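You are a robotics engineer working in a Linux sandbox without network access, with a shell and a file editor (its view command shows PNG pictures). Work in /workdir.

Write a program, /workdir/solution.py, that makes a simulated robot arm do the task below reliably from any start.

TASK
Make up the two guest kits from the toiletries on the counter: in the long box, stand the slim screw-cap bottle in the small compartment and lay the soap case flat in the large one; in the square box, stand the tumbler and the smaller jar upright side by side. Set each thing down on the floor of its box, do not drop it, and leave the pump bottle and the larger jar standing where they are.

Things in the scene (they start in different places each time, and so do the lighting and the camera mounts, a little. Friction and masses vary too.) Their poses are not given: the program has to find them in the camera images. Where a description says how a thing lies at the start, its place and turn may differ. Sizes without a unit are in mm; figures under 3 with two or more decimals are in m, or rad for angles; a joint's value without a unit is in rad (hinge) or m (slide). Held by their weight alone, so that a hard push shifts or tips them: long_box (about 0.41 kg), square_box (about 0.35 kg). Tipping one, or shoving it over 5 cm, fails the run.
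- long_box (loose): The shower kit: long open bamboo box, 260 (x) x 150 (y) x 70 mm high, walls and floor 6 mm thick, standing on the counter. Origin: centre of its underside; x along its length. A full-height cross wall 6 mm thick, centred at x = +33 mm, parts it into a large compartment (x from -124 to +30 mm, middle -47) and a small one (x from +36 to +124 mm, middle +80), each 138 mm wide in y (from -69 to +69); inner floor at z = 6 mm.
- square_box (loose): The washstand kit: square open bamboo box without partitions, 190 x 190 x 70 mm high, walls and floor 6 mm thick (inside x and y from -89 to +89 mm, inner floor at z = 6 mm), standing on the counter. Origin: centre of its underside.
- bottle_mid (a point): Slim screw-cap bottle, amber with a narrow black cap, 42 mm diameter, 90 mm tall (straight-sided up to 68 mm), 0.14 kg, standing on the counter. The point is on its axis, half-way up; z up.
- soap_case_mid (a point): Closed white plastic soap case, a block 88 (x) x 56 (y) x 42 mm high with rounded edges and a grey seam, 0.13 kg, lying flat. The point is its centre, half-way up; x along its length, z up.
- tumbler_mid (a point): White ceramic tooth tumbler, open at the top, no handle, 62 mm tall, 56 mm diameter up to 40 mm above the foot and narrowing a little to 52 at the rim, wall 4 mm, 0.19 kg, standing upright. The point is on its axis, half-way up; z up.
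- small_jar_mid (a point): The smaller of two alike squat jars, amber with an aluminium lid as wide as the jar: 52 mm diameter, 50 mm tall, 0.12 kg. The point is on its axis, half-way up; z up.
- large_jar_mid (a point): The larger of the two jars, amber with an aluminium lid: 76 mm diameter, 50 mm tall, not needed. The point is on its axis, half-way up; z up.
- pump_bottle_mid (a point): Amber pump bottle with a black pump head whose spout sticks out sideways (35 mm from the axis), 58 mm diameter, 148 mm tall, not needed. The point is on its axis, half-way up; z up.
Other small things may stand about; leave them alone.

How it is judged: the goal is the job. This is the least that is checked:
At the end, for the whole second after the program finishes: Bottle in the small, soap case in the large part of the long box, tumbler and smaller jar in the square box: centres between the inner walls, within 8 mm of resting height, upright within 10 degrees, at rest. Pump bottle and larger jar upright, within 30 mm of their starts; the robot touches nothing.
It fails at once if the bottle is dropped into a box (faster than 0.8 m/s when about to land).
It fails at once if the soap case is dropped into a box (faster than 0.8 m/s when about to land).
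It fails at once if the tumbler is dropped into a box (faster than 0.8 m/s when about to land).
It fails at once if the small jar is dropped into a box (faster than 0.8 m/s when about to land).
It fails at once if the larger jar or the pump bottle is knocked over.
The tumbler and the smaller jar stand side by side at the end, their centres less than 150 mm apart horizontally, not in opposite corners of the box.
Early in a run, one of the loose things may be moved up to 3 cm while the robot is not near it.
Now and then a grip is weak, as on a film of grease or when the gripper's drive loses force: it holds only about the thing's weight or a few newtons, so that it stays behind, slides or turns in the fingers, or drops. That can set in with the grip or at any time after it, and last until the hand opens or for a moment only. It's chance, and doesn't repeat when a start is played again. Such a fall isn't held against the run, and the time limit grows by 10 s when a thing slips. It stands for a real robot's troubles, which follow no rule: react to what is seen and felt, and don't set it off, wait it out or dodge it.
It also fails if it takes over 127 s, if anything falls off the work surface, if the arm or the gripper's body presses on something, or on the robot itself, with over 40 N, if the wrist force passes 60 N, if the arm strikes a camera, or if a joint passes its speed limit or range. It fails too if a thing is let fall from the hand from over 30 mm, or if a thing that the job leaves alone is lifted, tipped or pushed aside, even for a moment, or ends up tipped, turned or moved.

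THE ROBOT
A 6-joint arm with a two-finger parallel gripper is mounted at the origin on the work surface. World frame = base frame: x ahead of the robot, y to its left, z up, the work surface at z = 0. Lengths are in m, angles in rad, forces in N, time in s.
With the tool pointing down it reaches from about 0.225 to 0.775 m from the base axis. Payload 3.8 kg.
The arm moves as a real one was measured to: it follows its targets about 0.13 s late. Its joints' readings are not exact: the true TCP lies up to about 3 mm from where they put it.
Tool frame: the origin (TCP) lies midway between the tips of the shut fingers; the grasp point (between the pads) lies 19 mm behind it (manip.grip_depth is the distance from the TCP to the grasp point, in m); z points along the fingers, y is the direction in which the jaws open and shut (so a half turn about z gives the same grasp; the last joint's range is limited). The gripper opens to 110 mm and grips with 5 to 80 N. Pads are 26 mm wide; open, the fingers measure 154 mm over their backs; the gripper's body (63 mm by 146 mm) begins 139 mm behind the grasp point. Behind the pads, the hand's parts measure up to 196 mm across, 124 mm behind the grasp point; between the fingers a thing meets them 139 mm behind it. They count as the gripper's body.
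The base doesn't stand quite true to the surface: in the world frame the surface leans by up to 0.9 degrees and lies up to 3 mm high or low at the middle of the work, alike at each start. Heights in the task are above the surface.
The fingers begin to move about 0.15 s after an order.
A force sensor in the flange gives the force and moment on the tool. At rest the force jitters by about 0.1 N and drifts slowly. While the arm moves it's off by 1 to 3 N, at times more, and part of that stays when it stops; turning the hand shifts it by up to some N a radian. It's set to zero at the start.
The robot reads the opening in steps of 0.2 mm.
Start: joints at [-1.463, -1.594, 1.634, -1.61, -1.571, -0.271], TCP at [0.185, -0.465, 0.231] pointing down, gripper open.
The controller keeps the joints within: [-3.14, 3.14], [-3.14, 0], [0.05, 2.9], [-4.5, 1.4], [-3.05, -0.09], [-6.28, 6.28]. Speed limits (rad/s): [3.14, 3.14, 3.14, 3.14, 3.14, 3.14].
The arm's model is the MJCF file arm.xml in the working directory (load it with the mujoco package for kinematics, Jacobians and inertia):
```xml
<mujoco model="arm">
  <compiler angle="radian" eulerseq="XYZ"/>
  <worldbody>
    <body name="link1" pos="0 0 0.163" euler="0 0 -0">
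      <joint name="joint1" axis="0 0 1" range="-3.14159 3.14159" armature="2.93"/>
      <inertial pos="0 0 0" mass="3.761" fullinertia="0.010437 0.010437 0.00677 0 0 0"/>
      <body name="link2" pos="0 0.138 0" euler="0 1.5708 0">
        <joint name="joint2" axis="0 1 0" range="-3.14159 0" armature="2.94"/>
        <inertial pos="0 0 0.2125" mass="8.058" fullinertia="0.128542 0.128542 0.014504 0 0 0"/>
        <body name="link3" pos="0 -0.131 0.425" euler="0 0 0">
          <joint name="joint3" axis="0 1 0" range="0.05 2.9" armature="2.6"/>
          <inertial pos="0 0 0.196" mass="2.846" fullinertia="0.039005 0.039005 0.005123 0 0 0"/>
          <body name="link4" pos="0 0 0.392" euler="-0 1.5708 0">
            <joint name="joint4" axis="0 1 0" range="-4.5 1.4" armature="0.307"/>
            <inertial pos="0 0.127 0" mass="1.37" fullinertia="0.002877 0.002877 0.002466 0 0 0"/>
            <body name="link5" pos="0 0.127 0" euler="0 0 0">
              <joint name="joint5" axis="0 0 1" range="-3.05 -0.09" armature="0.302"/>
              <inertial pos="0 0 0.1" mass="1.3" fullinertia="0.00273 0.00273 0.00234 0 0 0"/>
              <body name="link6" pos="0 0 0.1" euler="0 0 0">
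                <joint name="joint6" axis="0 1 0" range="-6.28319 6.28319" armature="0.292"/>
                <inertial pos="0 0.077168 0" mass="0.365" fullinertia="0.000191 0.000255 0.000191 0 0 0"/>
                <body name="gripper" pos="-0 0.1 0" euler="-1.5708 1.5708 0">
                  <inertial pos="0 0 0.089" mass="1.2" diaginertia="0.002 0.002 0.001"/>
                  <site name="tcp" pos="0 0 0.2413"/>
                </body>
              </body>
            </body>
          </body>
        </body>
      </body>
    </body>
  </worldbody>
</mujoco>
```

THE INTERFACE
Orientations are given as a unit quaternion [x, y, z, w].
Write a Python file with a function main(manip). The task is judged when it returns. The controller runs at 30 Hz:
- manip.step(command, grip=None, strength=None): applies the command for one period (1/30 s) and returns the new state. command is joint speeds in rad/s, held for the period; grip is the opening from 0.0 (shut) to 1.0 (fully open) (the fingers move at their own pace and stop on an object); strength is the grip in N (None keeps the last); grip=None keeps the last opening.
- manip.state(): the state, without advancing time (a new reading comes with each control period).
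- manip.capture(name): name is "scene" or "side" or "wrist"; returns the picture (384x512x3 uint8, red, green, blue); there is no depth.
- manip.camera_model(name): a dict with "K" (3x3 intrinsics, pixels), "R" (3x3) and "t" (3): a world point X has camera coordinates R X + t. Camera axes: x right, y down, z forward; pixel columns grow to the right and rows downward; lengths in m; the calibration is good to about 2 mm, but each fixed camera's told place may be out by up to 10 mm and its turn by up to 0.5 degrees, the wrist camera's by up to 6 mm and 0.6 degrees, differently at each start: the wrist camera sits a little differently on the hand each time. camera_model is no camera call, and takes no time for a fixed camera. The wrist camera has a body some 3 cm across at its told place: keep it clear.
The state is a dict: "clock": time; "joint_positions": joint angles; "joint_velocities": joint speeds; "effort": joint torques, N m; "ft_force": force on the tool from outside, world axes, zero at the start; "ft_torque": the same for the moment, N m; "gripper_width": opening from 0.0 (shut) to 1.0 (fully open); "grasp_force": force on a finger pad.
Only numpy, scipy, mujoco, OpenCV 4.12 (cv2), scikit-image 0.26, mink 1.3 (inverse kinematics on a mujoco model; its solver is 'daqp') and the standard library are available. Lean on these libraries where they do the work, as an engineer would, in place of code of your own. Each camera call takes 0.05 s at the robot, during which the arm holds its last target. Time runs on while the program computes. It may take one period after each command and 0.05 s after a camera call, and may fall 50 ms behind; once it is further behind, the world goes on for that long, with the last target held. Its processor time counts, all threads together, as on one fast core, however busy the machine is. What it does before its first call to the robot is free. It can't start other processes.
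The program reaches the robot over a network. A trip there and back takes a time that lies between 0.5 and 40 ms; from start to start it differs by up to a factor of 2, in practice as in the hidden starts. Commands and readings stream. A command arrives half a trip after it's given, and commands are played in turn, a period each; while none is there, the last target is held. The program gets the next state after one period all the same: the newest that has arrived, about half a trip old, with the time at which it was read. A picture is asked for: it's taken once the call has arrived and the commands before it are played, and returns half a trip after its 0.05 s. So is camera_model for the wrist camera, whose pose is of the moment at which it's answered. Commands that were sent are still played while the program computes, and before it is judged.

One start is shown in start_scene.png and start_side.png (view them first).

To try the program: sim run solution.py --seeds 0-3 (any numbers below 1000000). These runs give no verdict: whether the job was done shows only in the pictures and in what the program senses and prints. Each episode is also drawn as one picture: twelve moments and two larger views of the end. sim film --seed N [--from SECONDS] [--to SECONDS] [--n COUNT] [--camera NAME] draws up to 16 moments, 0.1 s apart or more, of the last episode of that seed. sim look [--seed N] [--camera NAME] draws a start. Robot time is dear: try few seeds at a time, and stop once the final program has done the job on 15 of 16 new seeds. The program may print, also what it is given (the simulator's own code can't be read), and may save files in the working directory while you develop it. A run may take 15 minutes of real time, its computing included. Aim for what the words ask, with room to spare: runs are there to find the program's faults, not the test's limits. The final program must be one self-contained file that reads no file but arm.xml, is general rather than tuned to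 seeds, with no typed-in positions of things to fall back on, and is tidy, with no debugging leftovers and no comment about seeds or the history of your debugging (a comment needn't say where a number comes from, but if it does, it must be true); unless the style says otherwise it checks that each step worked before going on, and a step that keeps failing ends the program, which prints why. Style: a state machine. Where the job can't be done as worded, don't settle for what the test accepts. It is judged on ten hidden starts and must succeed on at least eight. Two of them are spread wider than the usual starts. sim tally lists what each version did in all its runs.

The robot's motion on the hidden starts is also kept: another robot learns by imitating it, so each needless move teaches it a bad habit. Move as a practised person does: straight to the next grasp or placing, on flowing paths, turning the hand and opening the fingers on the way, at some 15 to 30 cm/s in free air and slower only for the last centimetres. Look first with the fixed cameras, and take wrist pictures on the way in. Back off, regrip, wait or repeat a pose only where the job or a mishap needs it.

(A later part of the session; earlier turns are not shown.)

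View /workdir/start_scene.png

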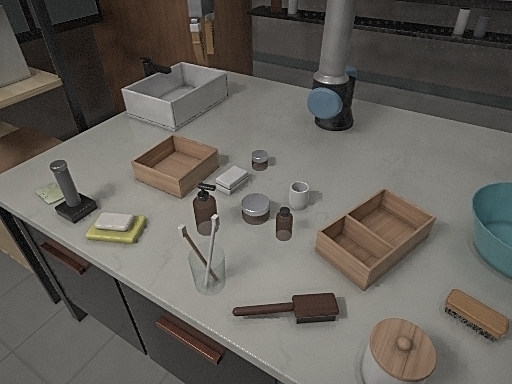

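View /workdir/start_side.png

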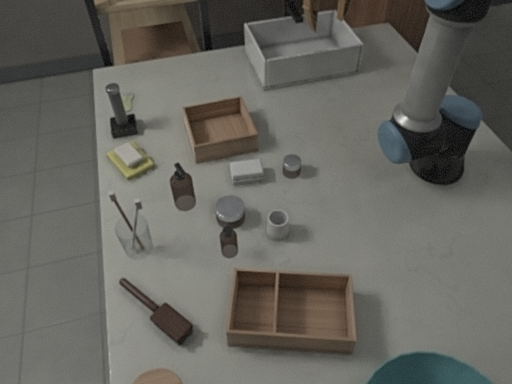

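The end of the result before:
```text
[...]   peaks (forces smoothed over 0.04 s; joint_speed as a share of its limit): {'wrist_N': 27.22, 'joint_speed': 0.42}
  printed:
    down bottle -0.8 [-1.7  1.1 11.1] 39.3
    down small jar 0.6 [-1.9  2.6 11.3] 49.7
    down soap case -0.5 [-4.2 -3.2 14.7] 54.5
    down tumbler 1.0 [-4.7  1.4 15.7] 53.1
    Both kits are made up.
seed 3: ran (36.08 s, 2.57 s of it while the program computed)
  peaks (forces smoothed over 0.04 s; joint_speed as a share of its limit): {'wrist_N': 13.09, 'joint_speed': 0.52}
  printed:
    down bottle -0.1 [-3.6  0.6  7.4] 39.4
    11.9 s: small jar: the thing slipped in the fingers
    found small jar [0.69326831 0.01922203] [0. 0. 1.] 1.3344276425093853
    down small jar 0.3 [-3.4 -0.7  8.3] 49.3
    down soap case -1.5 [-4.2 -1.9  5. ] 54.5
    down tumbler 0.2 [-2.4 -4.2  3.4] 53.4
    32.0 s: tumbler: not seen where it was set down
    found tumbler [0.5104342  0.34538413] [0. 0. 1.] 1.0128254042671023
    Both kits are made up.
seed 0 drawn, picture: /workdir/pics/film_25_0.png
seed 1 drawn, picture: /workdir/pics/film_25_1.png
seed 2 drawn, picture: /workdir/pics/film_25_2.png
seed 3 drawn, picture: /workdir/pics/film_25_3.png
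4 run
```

```bash
cd /workdir; python dev/pv.py 0 3; python dev/tr.py 1 28.4 29.2; python dev/tr.py 3 10.8 11.6; python dev/tr.py 0 29.6 31
```

View /tmp/o0.png

View /tmp/o1.png

View /workdir/pics/film_25_2.png

```text
carry 28.68 [ 0.449 -0.033  0.01   0.314  0.   ] [ 0.475 -0.249  0.015 -1.254  0.   ] ()
recover 29.14 [ 0.449 -0.033  0.01   0.314  0.   ] [ 0.475 -0.249  0.015 -1.254  0.   ] ('the thing slipped in the fingers',)
take 28.41 [448.424 -32.982  10.921] [-7.9  1.2 -0.2] g 53.3 w 80.0 f 0.0
take 28.44 [448.424 -32.973  10.487] [-7.9  1.2  0.2] g 48.0 w 78.0 f 0.0
take 28.48 [448.468 -32.987  10.263] [-7.7  1.3  0.5] g 42.7 w 74.3 f 0.0
take 28.51 [448.5   -32.996  10.136] [-7.9  1.3  0.6] g 37.3 w 69.9 f 0.0
take 28.54 [448.53  -33.012  10.049] [-8.1  1.   0.5] g 32.0 w 64.9 f 0.0
take 28.57 [448.516 -32.99    9.981] [-8.   1.3  0.5] g 26.7 w 59.9 f 0.0
take 28.61 [448.559 -33.002   9.976] [-8.5  5.8  1. ] g 21.3 w 54.7 f 20.2
take 28.64 [448.572 -32.991   9.966] [-8.1  1.3  1. ] g 16.0 w 54.5 f 22.0
take 28.68 [448.538 -32.987   9.947] [-8.3  1.5  1.2] g 10.7 w 54.5 f 22.0
carry 28.71 [448.548 -33.014   9.966] [-8.4  1.5  1.1] g 5.3 w 54.5 f 22.0
carry 28.74 [448.583 -32.989   9.968] [-8.4  1.6  1.4] g 0.0 w 54.5 f 22.0
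carry 28.77 [448.55  -33.004   9.965] [-8.3  1.2  0.7] g 0.0 w 54.5 f 22.0
carry 28.81 [448.529 -33.018  10.023] [-7.8  1.2 -0.5] g 0.0 w 54.5 f 22.0
carry 28.84 [448.432 -32.979  10.212] [-8.1  1.5 -0.8] g 0.0 w 55.3 f 7.5
carry 28.88 [448.389 -32.937  10.802] [-7.9  1.5 -1. ] g 0.0 w 55.5 f 5.4
carry 28.91 [448.322 -32.966  11.92 ] [-7.8  1.1 -1.5] g 0.0 w 55.5 f 5.0
carry 28.94 [448.268 -32.937  13.807] [-8.   1.3 -1.4] g 0.0 w 55.5 f 4.8
carry 28.98 [448.244 -33.026  16.618] [-7.8  1.7 -1.8] g 0.0 w 55.3 f 4.8
carry 29.01 [448.233 -33.174  20.394] [-7.4  2.5 -2. ] g 0.0 w 55.3 f 4.8
carry 29.04 [448.284 -33.453  25.174] [-7.5  2.3 -2.8] g 0.0 w 55.3 f 4.8
carry 29.07 [448.44  -34.083  30.91 ] [-7.9  1.9 -2.3] g 0.0 w 55.0 f 4.8
carry 29.11 [448.672 -35.08   37.521] [-7.7  2.5 -2.7] g 0.0 w 54.5 f 4.7
carry 29.14 [448.966 -36.553  44.744] [-7.9  2.3 -1.3] g 0.0 w 46.2 f 0.0
recover 29.18 [449.353 -38.534  52.402] [-9.1  2.5 -0.6] g 0.0 w 23.2 f 0.0
carry 10.97 [0.691 0.009 0.011 2.85  0.   ] [0.585 0.327 0.018 2.903 0.   ] ()
recover 11.47 [0.691 0.009 0.011 2.85  0.   ] [0.585 0.327 0.018 2.903 0.   ] ('the thing slipped in the fingers',)
take 10.83 [690.953   9.269  11.349] [-1.5  0.3  0.1] g 22.7 w 55.8 f 0.0
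take 10.87 [691.      9.248  11.402] [ 0.6  6.8 -0.1] g 17.3 w 50.6 f 6.3
take 10.90 [690.972   9.257  11.329] [-1.5  0.1  0. ] g 12.0 w 49.5 f 22.0
take 10.93 [690.983   9.292  11.333] [-1.4  0.2  0.3] g 6.7 w 49.5 f 22.0
take 10.97 [691.022   9.268  11.416] [-1.5  0.3  0.4] g 1.3 w 49.5 f 22.0
carry 11.00 [691.005   9.272  11.35 ] [-1.3  0.3  0.4] g 0.0 w 49.5 f 22.0
carry 11.03 [691.006   9.259  11.358] [-1.6  0.3  0.4] g 0.0 w 49.5 f 22.0
carry 11.07 [690.981   9.305  11.343] [-1.4  0.2 -0.1] g 0.0 w 49.7 f 16.1
carry 11.10 [690.977   9.268  11.411] [-1.2  0.1 -0.5] g 0.0 w 50.8 f 5.3
carry 11.13 [690.901   9.266  11.611] [-1.1  0.3 -0.9] g 0.0 w 51.0 f 3.7
carry 11.17 [690.862   9.285  12.134] [-1.4  0.4 -1.3] g 0.0 w 51.1 f 3.3
carry 11.20 [690.788   9.316  13.213] [-1.2  0.9 -1.5] g 0.0 w 51.1 f 3.2
carry 11.23 [690.703   9.319  15.018] [-1.7  0.2 -1.6] g 0.0 w 51.1 f 3.2
carry 11.27 [690.624   9.379  17.746] [-1.8 -0.1 -2.9] g 0.0 w 51.0 f 3.2
carry 11.30 [690.526   9.591  21.452] [-1.5 -0.6 -3.3] g 0.0 w 51.0 f 3.2
carry 11.33 [690.372  10.082  26.2  ] [-1.7 -0.3 -2.3] g 0.0 w 50.8 f 3.2
carry 11.37 [690.111  10.955  31.881] [-0.7 -0.3 -1.7] g 0.0 w 50.6 f 3.2
carry 11.40 [689.715  12.351  38.419] [-1.1 -0.5 -3.1] g 0.0 w 50.5 f 3.2
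carry 11.43 [689.148  14.369  45.68 ] [-1.1 -0.8 -1.2] g 0.0 w 49.7 f 3.1
carry 11.47 [688.268  17.222  53.272] [-2.  -1.1 -1.5] g 0.0 w 42.8 f 0.0
recover 11.50 [687.203  20.816  61.298] [-1.1 -1.  -1. ] g 0.0 w 21.3 f 0.0
recover 11.53 [685.82   25.283  69.441] [-1.8 -0.3 -0.6] g 0.0 w 10.5 f 0.0
recover 11.57 [684.163  30.509  77.651] [-2.   0.4 -0.3] g 0.0 w 5.2 f 0.0
release 29.77 [0.377 0.19  0.012 3.08  0.   ] [0.455 0.333 0.018 4.385 0.   ] ()
choose 30.08 [0.377 0.19  0.012 3.08  0.   ] [0.455 0.333 0.018 4.385 0.   ] ()
verify 30.08 [0.377 0.19  0.012 3.08  0.   ] [0.455 0.333 0.018 4.385 0.   ] ()
set_down 29.63 [454.828 332.894  20.496] [ -8.3 -13.3  -2. ] g 0.0 w 54.5 f 22.0
set_down 29.67 [454.82  332.904  19.763] [ -8.  -13.4  -1.8] g 0.0 w 54.5 f 22.0
set_down 29.70 [454.889 332.91   19.128] [ -7.7 -13.4  -1.9] g 0.0 w 54.5 f 22.0
set_down 29.73 [454.868 332.926  18.458] [ -8.3 -13.2  -0.7] g 0.0 w 54.5 f 22.0
set_down 29.77 [454.953 332.952  17.96 ] [-11.2 -14.6  11.1] g 0.0 w 54.5 f 22.0
release 29.80 [455.267 333.098  17.795] [-12.2 -15.   17.2] g 64.0 w 54.5 f 22.0
release 29.83 [455.548 333.233  17.61 ] [-12.7 -15.1  22.4] g 64.0 w 54.5 f 22.0
release 29.87 [455.77  333.352  17.709] [-11.8 -14.8  19. ] g 64.0 w 54.5 f 22.0
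release 29.90 [455.687 333.295  18.003] [ -8.1 -13.    6.9] g 64.0 w 54.5 f 22.0
release 29.93 [455.539 333.245  18.173] [ -7.6 -12.8   1.6] g 64.0 w 54.5 f 22.0
release 29.97 [455.317 333.134  18.238] [ -7.8 -12.8   0.4] g 64.0 w 56.1 f 0.3
release 30.00 [455.172 333.031  18.285] [ -8.3 -13.3  -0.1] g 64.0 w 60.0 f 0.0
verify 30.12 [455.069 333.007  18.463] [ -8.  -13.4   0.2] g 64.0 w 63.6 f 0.0
verify 30.15 [455.034 333.008  18.458] [ -8.2 -13.5   0.3] g 64.0 w 63.8 f 0.0
verify 30.18 [455.049 332.987  18.459] [ -8.  -13.4   0.4] g 64.0 w 63.9 f 0.0
verify 30.22 [455.012 333.008  18.489] [ -8.  -13.6   0.3] g 64.0 w 63.9 f 0.0
verify 30.25 [454.971 332.934  18.644] [ -8.1 -13.3  -0.4] g 64.0 w 63.9 f 0.0
verify 30.28 [454.947 332.941  19.054] [ -7.8 -13.1  -0.3] g 64.0 w 63.9 f 0.0
verify 30.32 [454.89  332.933  19.892] [ -8.  -13.4  -0.9] g 64.0 w 63.9 f 0.0
verify 30.35 [454.831 332.857  21.274] [ -7.7 -13.2  -2.1] g 64.0 w 63.9 f 0.0
verify 30.38 [454.783 332.883  23.468] [ -7.7 -13.   -2.1] g 64.0 w 63.9 f 0.0
verify 30.42 [454.754 332.856  26.536] [ -7.6 -13.8  -1.8] g 64.0 w 63.9 f 0.0
verify 30.45 [454.743 332.856  30.498] [ -8.3 -13.5  -2.2] g 64.0 w 63.9 f 0.0
verify 30.48 [454.743 332.87   35.467] [ -8.3 -13.2  -1.6] g 64.0 w 63.9 f 0.0
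verify 30.52 [454.839 332.889  41.324] [ -8.2 -13.8  -1.2] g 64.0 w 63.9 f 0.0
verify 30.55 [454.898 332.922  47.904] [ -8.1 -14.2  -1.4] g 64.0 w 63.9 f 0.0
verify 30.58 [455.03  332.981  55.19 ] [ -7.6 -14.3  -1.4] g 64.0 w 63.9 f 0.0
verify 30.62 [455.144 333.024  62.855] [ -9.  -14.   -1.3] g 64.0 w 63.9 f 0.0
verify 30.65 [455.223 333.068  70.764] [ -8.6 -13.6  -1.1] g 64.0 w 63.9 f 0.0
verify 30.68 [455.302 333.073  78.923] [ -8.8 -13.7   0. ] g 64.0 w 63.9 f 0.0
verify 30.72 [455.346 333.123  87.096] [ -9.6 -12.8  -1.4] g 64.0 w 63.9 f 0.0
verify 30.75 [455.352 333.123  95.339] [ -9.5 -12.7  -0.6] g 64.0 w 63.9 f 0.0
verify 30.78 [455.365 333.144 103.633] [ -8.4 -12.1  -0.8] g 64.0 w 63.9 f 0.0
verify 30.82 [455.395 333.144 111.953] [ -8.2 -13.8  -0. ] g 64.0 w 63.9 f 0.0
verify 30.85 [455.43  333.138 120.158] [ -8.2 -12.6  -0.3] g 64.0 w 63.9 f 0.0
verify 30.88 [455.442 333.187 128.209] [ -8.4 -13.3  -0. ] g 64.0 w 63.9 f 0.0
verify 30.92 [455.472 333.174 135.89 ] [ -8.  -13.9   0.1] g 64.0 w 63.9 f 0.0
verify 30.95 [455.485 333.203 143.012] [ -8.5 -13.6   1.8] g 64.0 w 63.9 f 0.0
verify 30.98 [455.531 333.196 149.469] [ -8.2 -13.3   1.3] g 64.0 w 63.9 f 0.0
```

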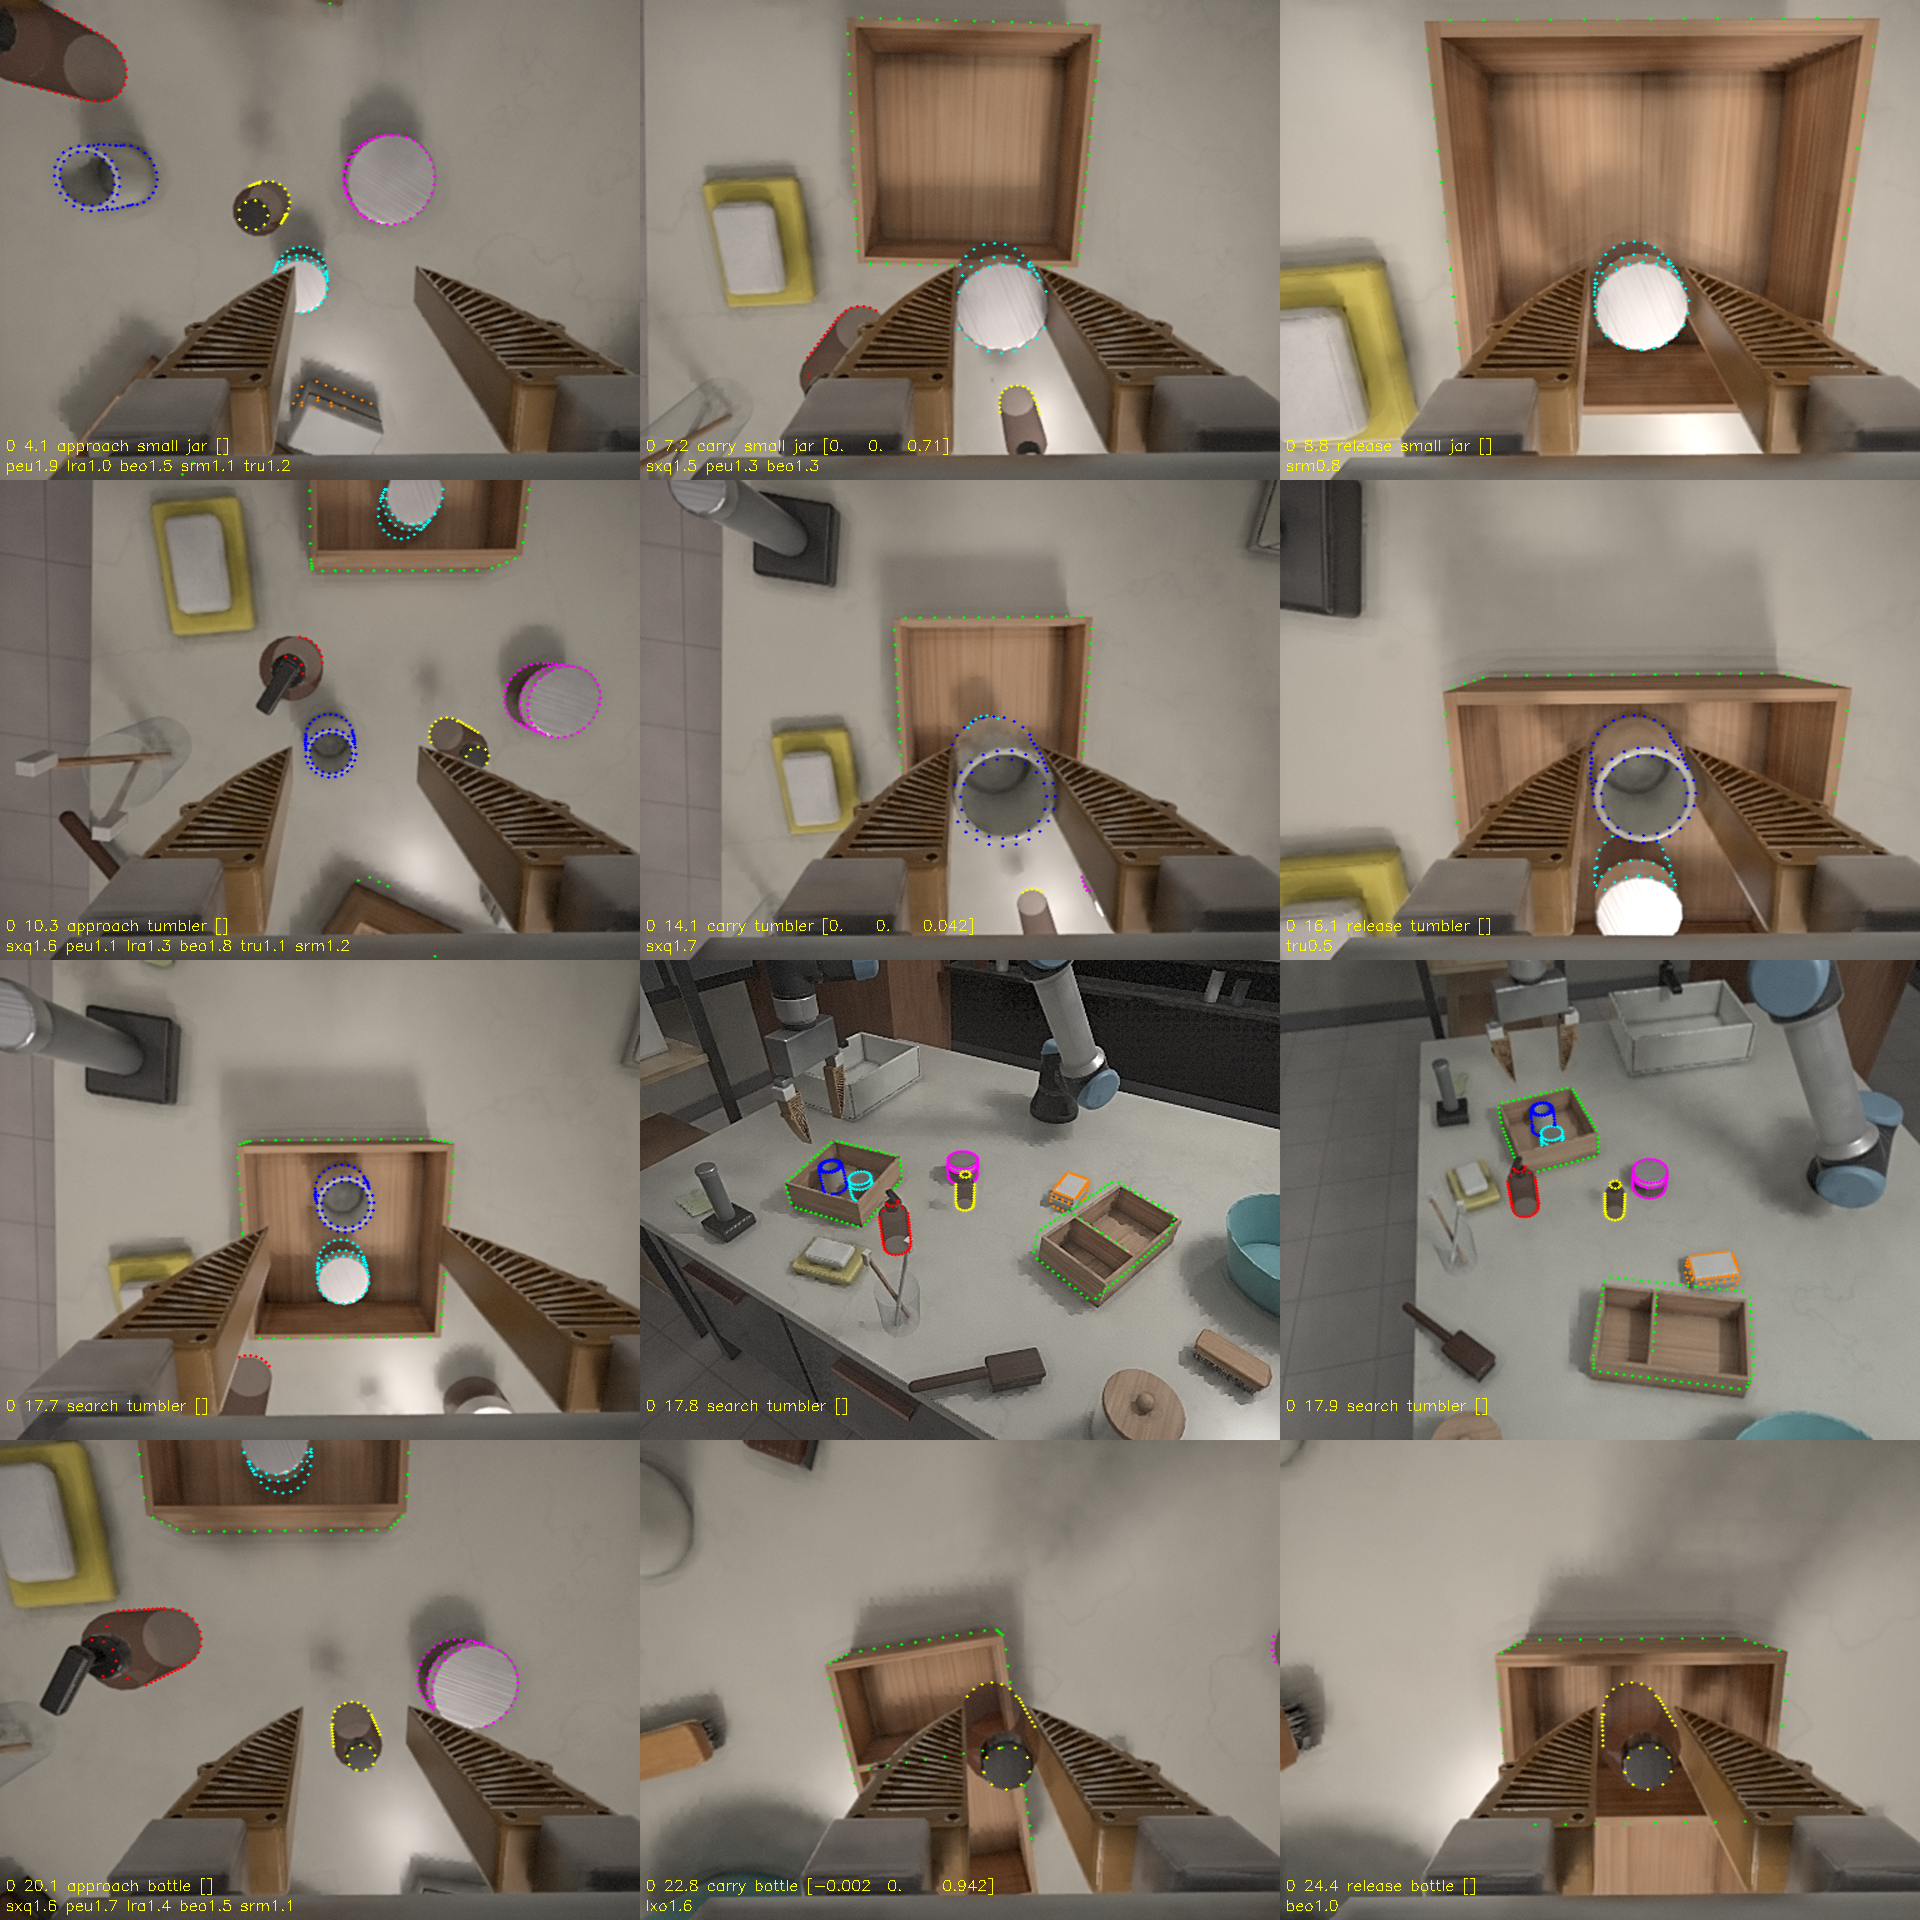

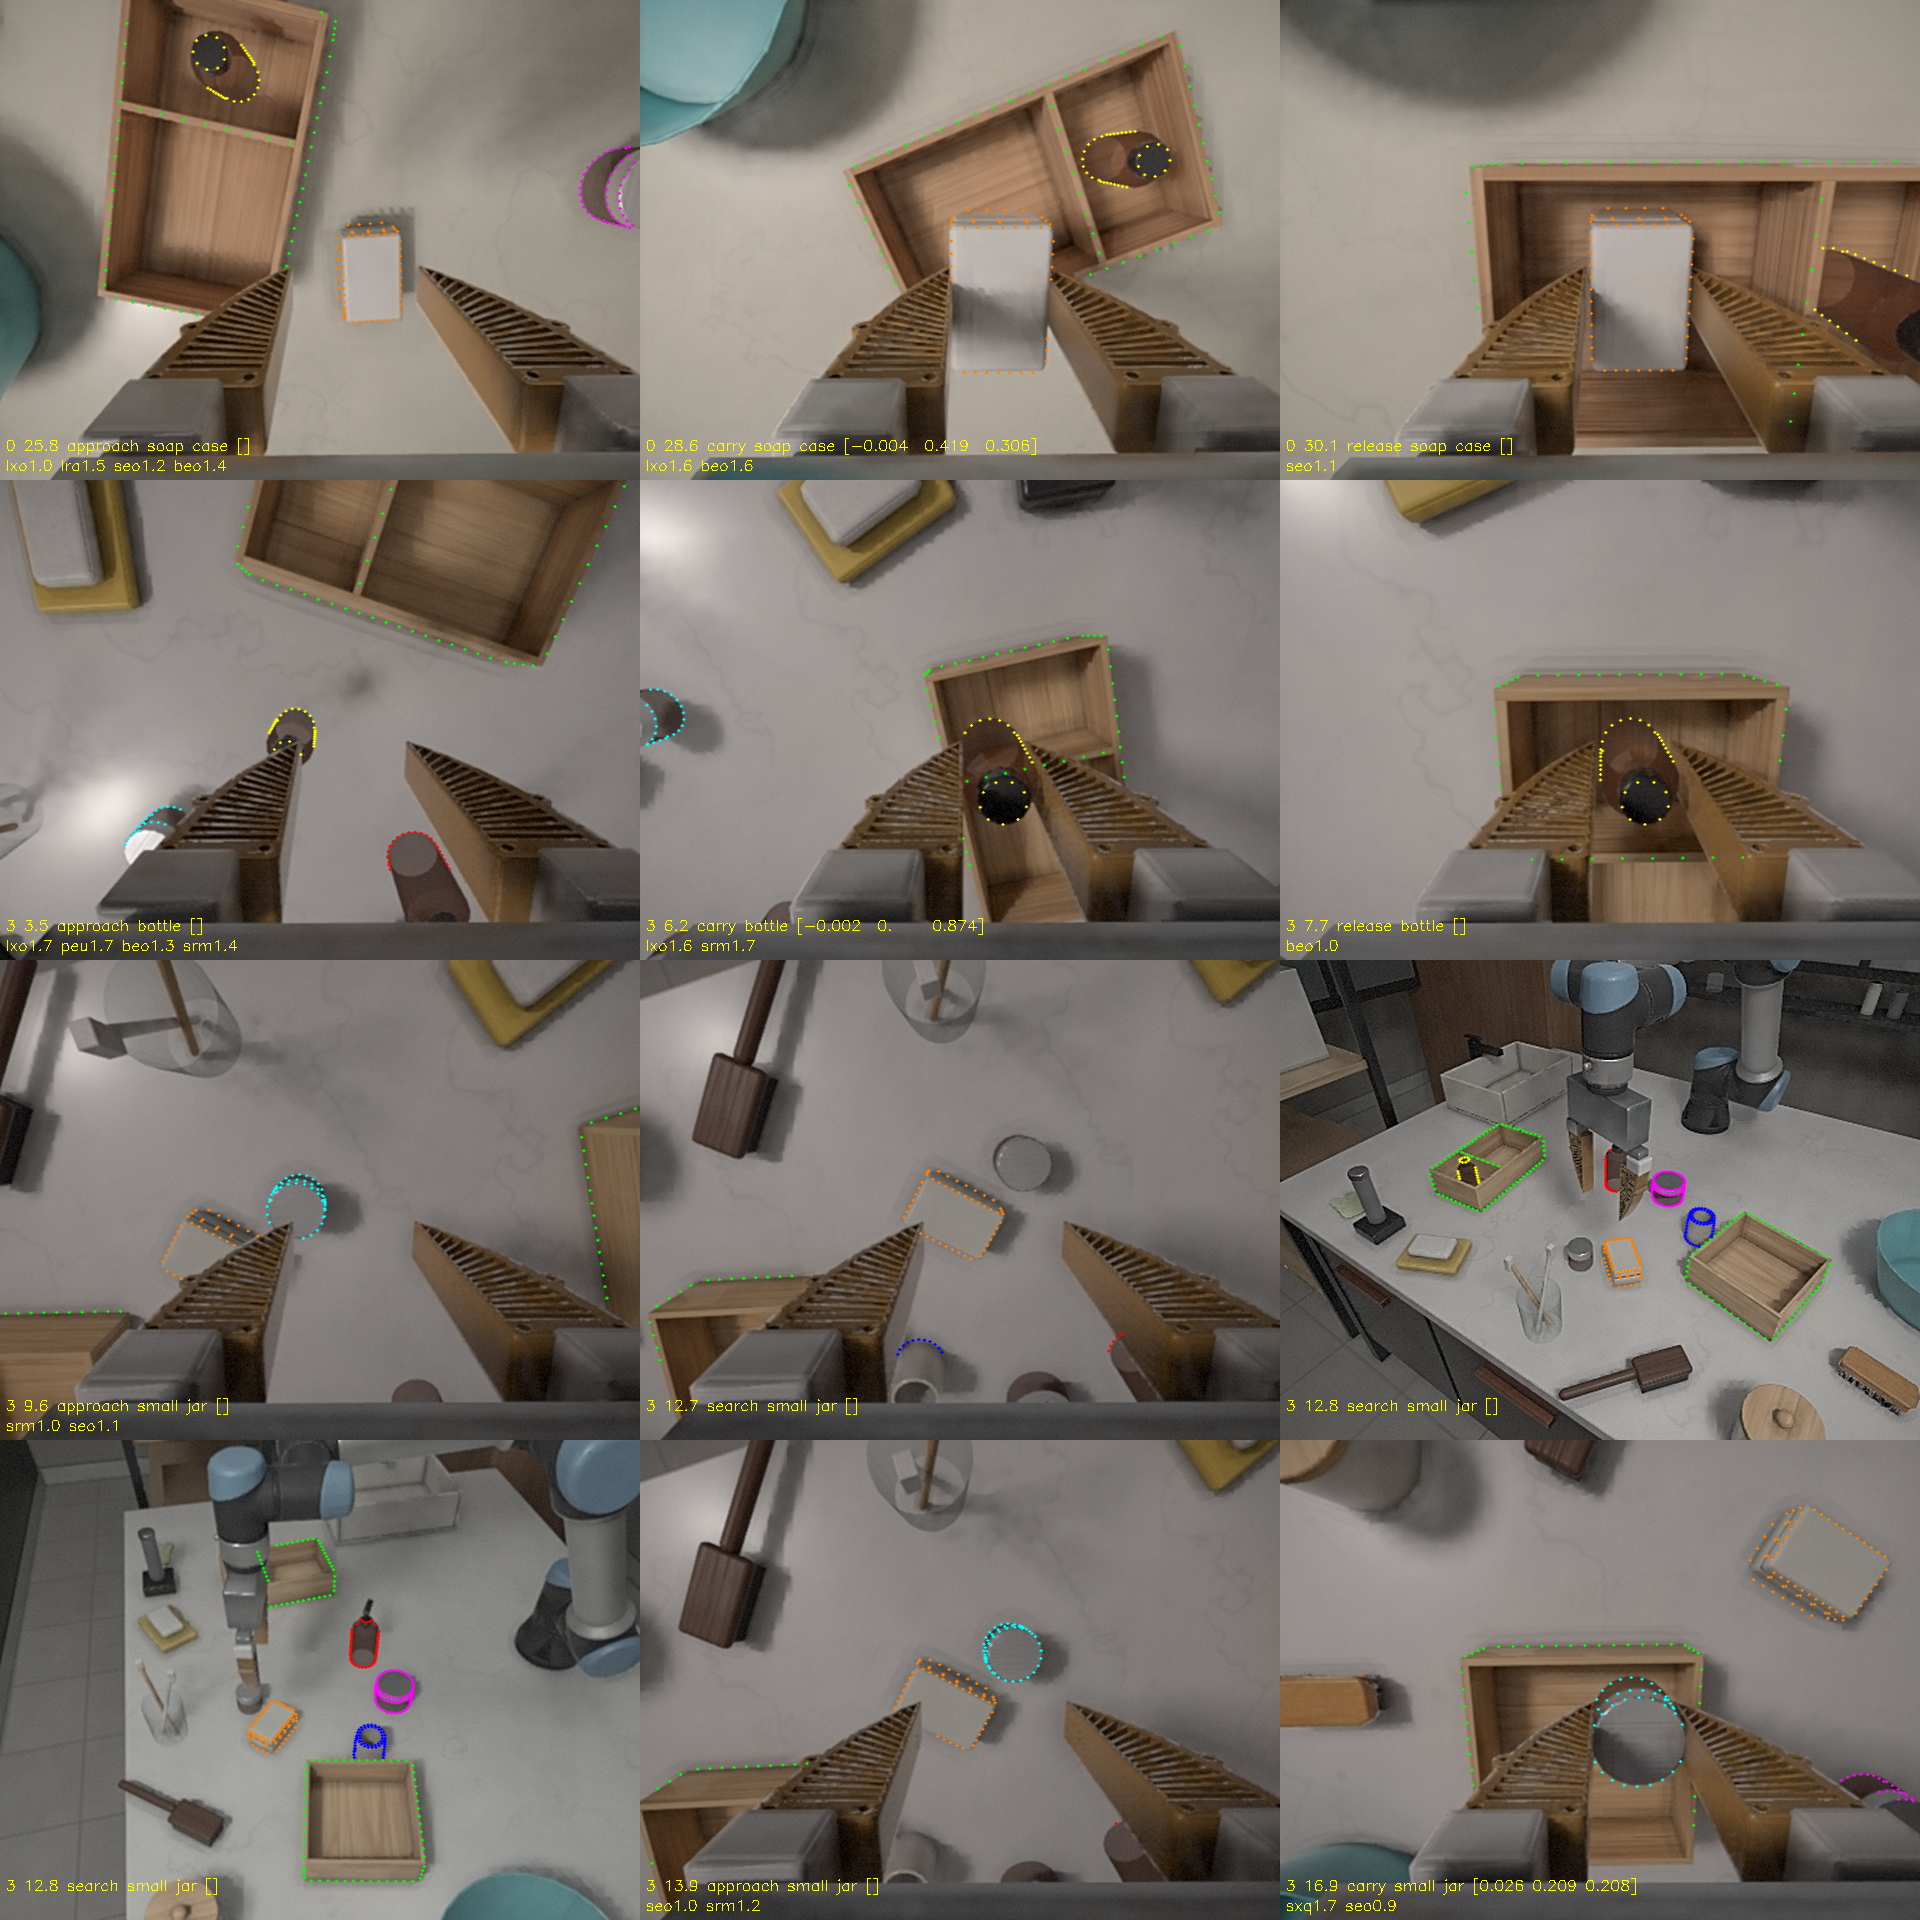

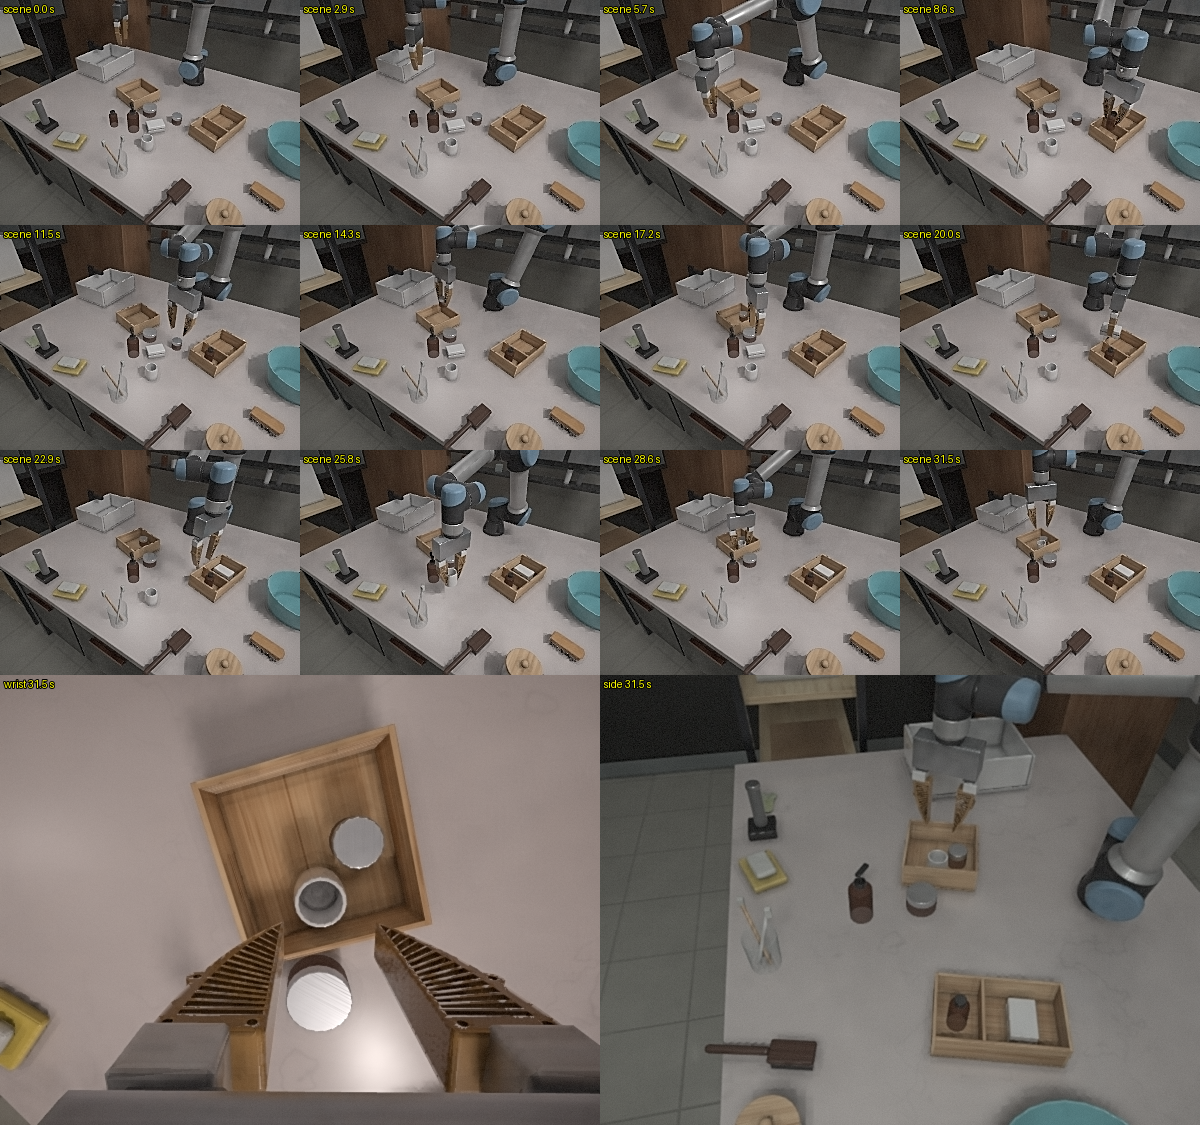

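```bash
cd /workdir; cat > dev/t7.py <<'E'
from t1 import *
for s in sys.argv[1:]:
 for r in load(s)['pics']:
  if 'mean2' not in r or r['camera']!='wrist' or r['state']=='release': continue
  W,p=restore(r); tw=r['twist']; sh=r['mean2'][18:24]
  print(s,round(r['clock'],1),r['state'],'dt %.3f'%(sh@tw/(tw@tw+1e-3)),'tw',tw.round(2),'shot',(sh*1e3).round(1),'pl',(r['mean2'][24:27]*1e3).round(1),'cam',(r['mean2'][12:18]*1e3).round(1))
  for n in BOXES:
    if n in r['scores']:
        a,b=r['things'][n],r['things2'][n]; f=lambda t:np.array([t.x*1e3,t.y*1e3,np.degrees(t.yaw)]).round(1)
        fd,sc,_=finish(W.best_near([p],a,.04,.0025,np.radians([0,-4,4,-10,10]))); se=W.sight(p,fd)
        print('    ',n,f(a),'->',f(b),'alone',f(fd),f(se.thing),'%.2f %.2f'%(sc,se.fit))
E
python dev/t7.py 0 2
```

```text
0 4.1 approach dt -0.004 tw [ 0.   -0.    0.    0.19 -0.14 -0.08] shot [-0.  -0.  -0.1 -0.8  0.6  0.5] pl [-0.4  0.9 10.8] cam [-1.7 -1.6 -5.2  1.   2.9 -0.5]
0 7.2 carry dt 0.006 tw [-0.    0.04 -0.16  0.06  0.23  0.05] shot [-0.1  0.1 -0.9  0.2  1.6  0. ] pl [-0.   1.5  9.3] cam [-1.  -2.2 -5.3  1.1  3.1 -0.8]
     square box [ 631.7 -277.9    9.2] -> [ 632.6 -276.6    9.3] alone [ 636.7 -275.4    5.2] [ 632.2 -275.4    9.4] 0.79 0.68
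0 10.3 approach dt 0.002 tw [ 0.   -0.    0.    0.07 -0.22 -0.06] shot [ 0.1 -0.1 -0.  -0.2 -0.5 -0.2] pl [-0.1  0.8  8.9] cam [-0.4 -3.1 -6.7  1.2  3.3 -0.9]
     square box [ 632.6 -276.5    9.3] -> [ 632.  -276.3    9.2] alone [ 632.6 -274.     9.3] [ 632.8 -276.6    9.2] 0.83 0.82
0 14.1 carry dt 0.004 tw [-0.    0.   -0.   -0.05  0.22  0.05] shot [-0.1 -0.1 -0.  -0.4  0.8 -0.1] pl [-0.1  0.9  8.4] cam [-0.8 -3.3 -6.5  1.3  3.2 -0.9]
     square box [ 632.  -276.3    9.2] -> [ 632.2 -276.2    9.2] alone [ 632.  -273.8    9.2] [ 632.4 -275.3    9.2] 0.96 0.79
0 20.1 approach dt 0.001 tw [ 0.   -0.    0.   -0.05 -0.22 -0.09] shot [ 0.1 -0.1  0.1 -0.2 -0.2 -0.1] pl [-0.1  1.7  9. ] cam [-0.6 -3.1 -6.4  1.3  3.2 -0.9]
     square box [ 632.2 -276.2    9.2] -> [ 632.2 -276.2    9.2] alone [ 632.2 -273.7    9.2] [ 632.4 -276.5    9.3] 0.83 0.79
0 22.8 carry dt -0.000 tw [-0.   -0.2   0.82  0.28 -0.09 -0.03] shot [-0.   0.  -0.2 -0.1  0.  -0. ] pl [-0.1  1.7  9.1] cam [-0.6 -3.2 -6.4  1.3  3.2 -0.9]
     long box [492.4 306.7 340.7] -> [499.1 317.8 340.5] alone [502.4 316.7 340.7] [499.1 317.9 340.5] 0.80 0.80
0 25.8 approach dt -0.004 tw [-0.   -0.07  0.28 -0.11 -0.19 -0.05] shot [-0.   0.4 -1.1  0.8  0.7  0.8] pl [-0.3  4.6  8.1] cam [-1.6 -3.9 -5.1  1.5  3.  -0.6]
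     long box [499.  317.8 340.5] -> [498.9 314.5 340.5] alone [501.5 310.3 340.5] [497.8 311.7 340.5] 0.86 0.17
0 28.6 carry dt 0.010 tw [-0.   -0.25  1.04  0.11  0.13  0.02] shot [ 0.  -2.5 10.   0.9  0.9  0.2] pl [-0.5  5.6  6.1] cam [-2.2 -3.  -4.6  1.4  2.8 -0.3]
     long box [498.9 314.5 340.5] -> [499.5 317.8 341.2] alone [498.9 317.  340.5] [499.1 316.6 340.7] 0.84 0.75
2 3.8 approach dt 0.001 tw [ 0.    0.    0.    0.24 -0.04 -0.06] shot [ 0.   0.1 -0.   0.2 -0.1  0.1] pl [-1.   5.7  7.5] cam [-1.5  4.   0.4 -0.4  3.5  1.3]
2 7.6 carry dt 0.002 tw [-0.   -0.11  0.46  0.21 -0.17 -0.05] shot [-0.1 -0.1  1.   0.7 -0.2 -0.1] pl [-0.8  5.   7.3] cam [-4.2  5.   1.1 -0.6  3.1  1.4]
     long box [403.  304.6 343.7] -> [401.8 302.9 343.7] alone [403.  302.1 343.7] [400.8 302.  343.7] 0.77 0.75
2 10.9 approach dt -0.002 tw [-0.   -0.   -0.   -0.24  0.04  0.  ] shot [-0.   0.1  0.2  0.6 -0.   0.1] pl [-0.6  4.9  6.4] cam [-3.8  4.7  2.5 -0.4  3.1  1.3]
     long box [401.7 303.  343.7] -> [401.5 302.2 343.6] alone [401.7 295.5 343.7] [401.6 301.7 343.4] 0.92 0.74
2 14.0 carry dt 0.000 tw [ 0.    0.   -0.02 -0.24 -0.01 -0.01] shot [-0.2 -0.   0.8 -0.2  0.4  0.5] pl [-0.8  3.6  5.9] cam [-4.5  5.6  5.5 -0.4  2.8  1.8]
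     square box [ 389.8 -196.8   72.1] -> [ 386.8 -194.1   72.4] alone [ 384.8 -194.3   72.1] [ 385.2 -193.7   72.3] 0.91 0.61
2 17.2 approach dt 0.000 tw [-0.    0.08 -0.3   0.21  0.03 -0.  ] shot [ 0.   0.2 -0.3 -0.5 -0.   0.6] pl [-1.   4.1  6.8] cam [-1.3  8.2  5.  -1.   3.3  2. ]
     square box [ 386.7 -194.1   72.4] -> [ 390.5 -196.3   72.4] alone [ 396.7 -191.6   72.4] [ 391.2 -196.3   72.4] 0.74 0.74
2 20.2 carry dt 0.005 tw [ 0.    0.15 -0.63 -0.19 -0.17 -0.05] shot [-0.1  0.5 -3.  -1.6 -0.5 -0.5] pl [-0.9  4.3  7.5] cam [-2.5  8.5  4.  -1.1  3.3  2. ]
     long box [400.7 303.6 343.6] -> [401.7 303.4 343.5] alone [398.2 306.1 343.6] [403.8 303.2 343.8] 0.78 0.73
2 23.7 approach dt -0.007 tw [ 0.    0.   -0.    0.23  0.07  0.01] shot [ 0.2 -0.1  0.  -1.5 -0.6 -0.3] pl [-0.9  3.4  7.6] cam [-2.2  8.4  3.7 -1.1  3.4  2. ]
2 27.0 carry dt 0.005 tw [-0.    0.04 -0.18 -0.09  0.23  0.05] shot [ 0.   0.  -0.9 -1.   1.2 -0.3] pl [-0.8  3.1  7. ] cam [-2.   7.8  3.7 -1.   3.5  1.9]
     square box [ 390.6 -196.6   72.3] -> [ 390.8 -196.    72.2] alone [ 398.1 -201.6   72.3] [ 397.4 -197.3   72.2] 0.84 0.37
```

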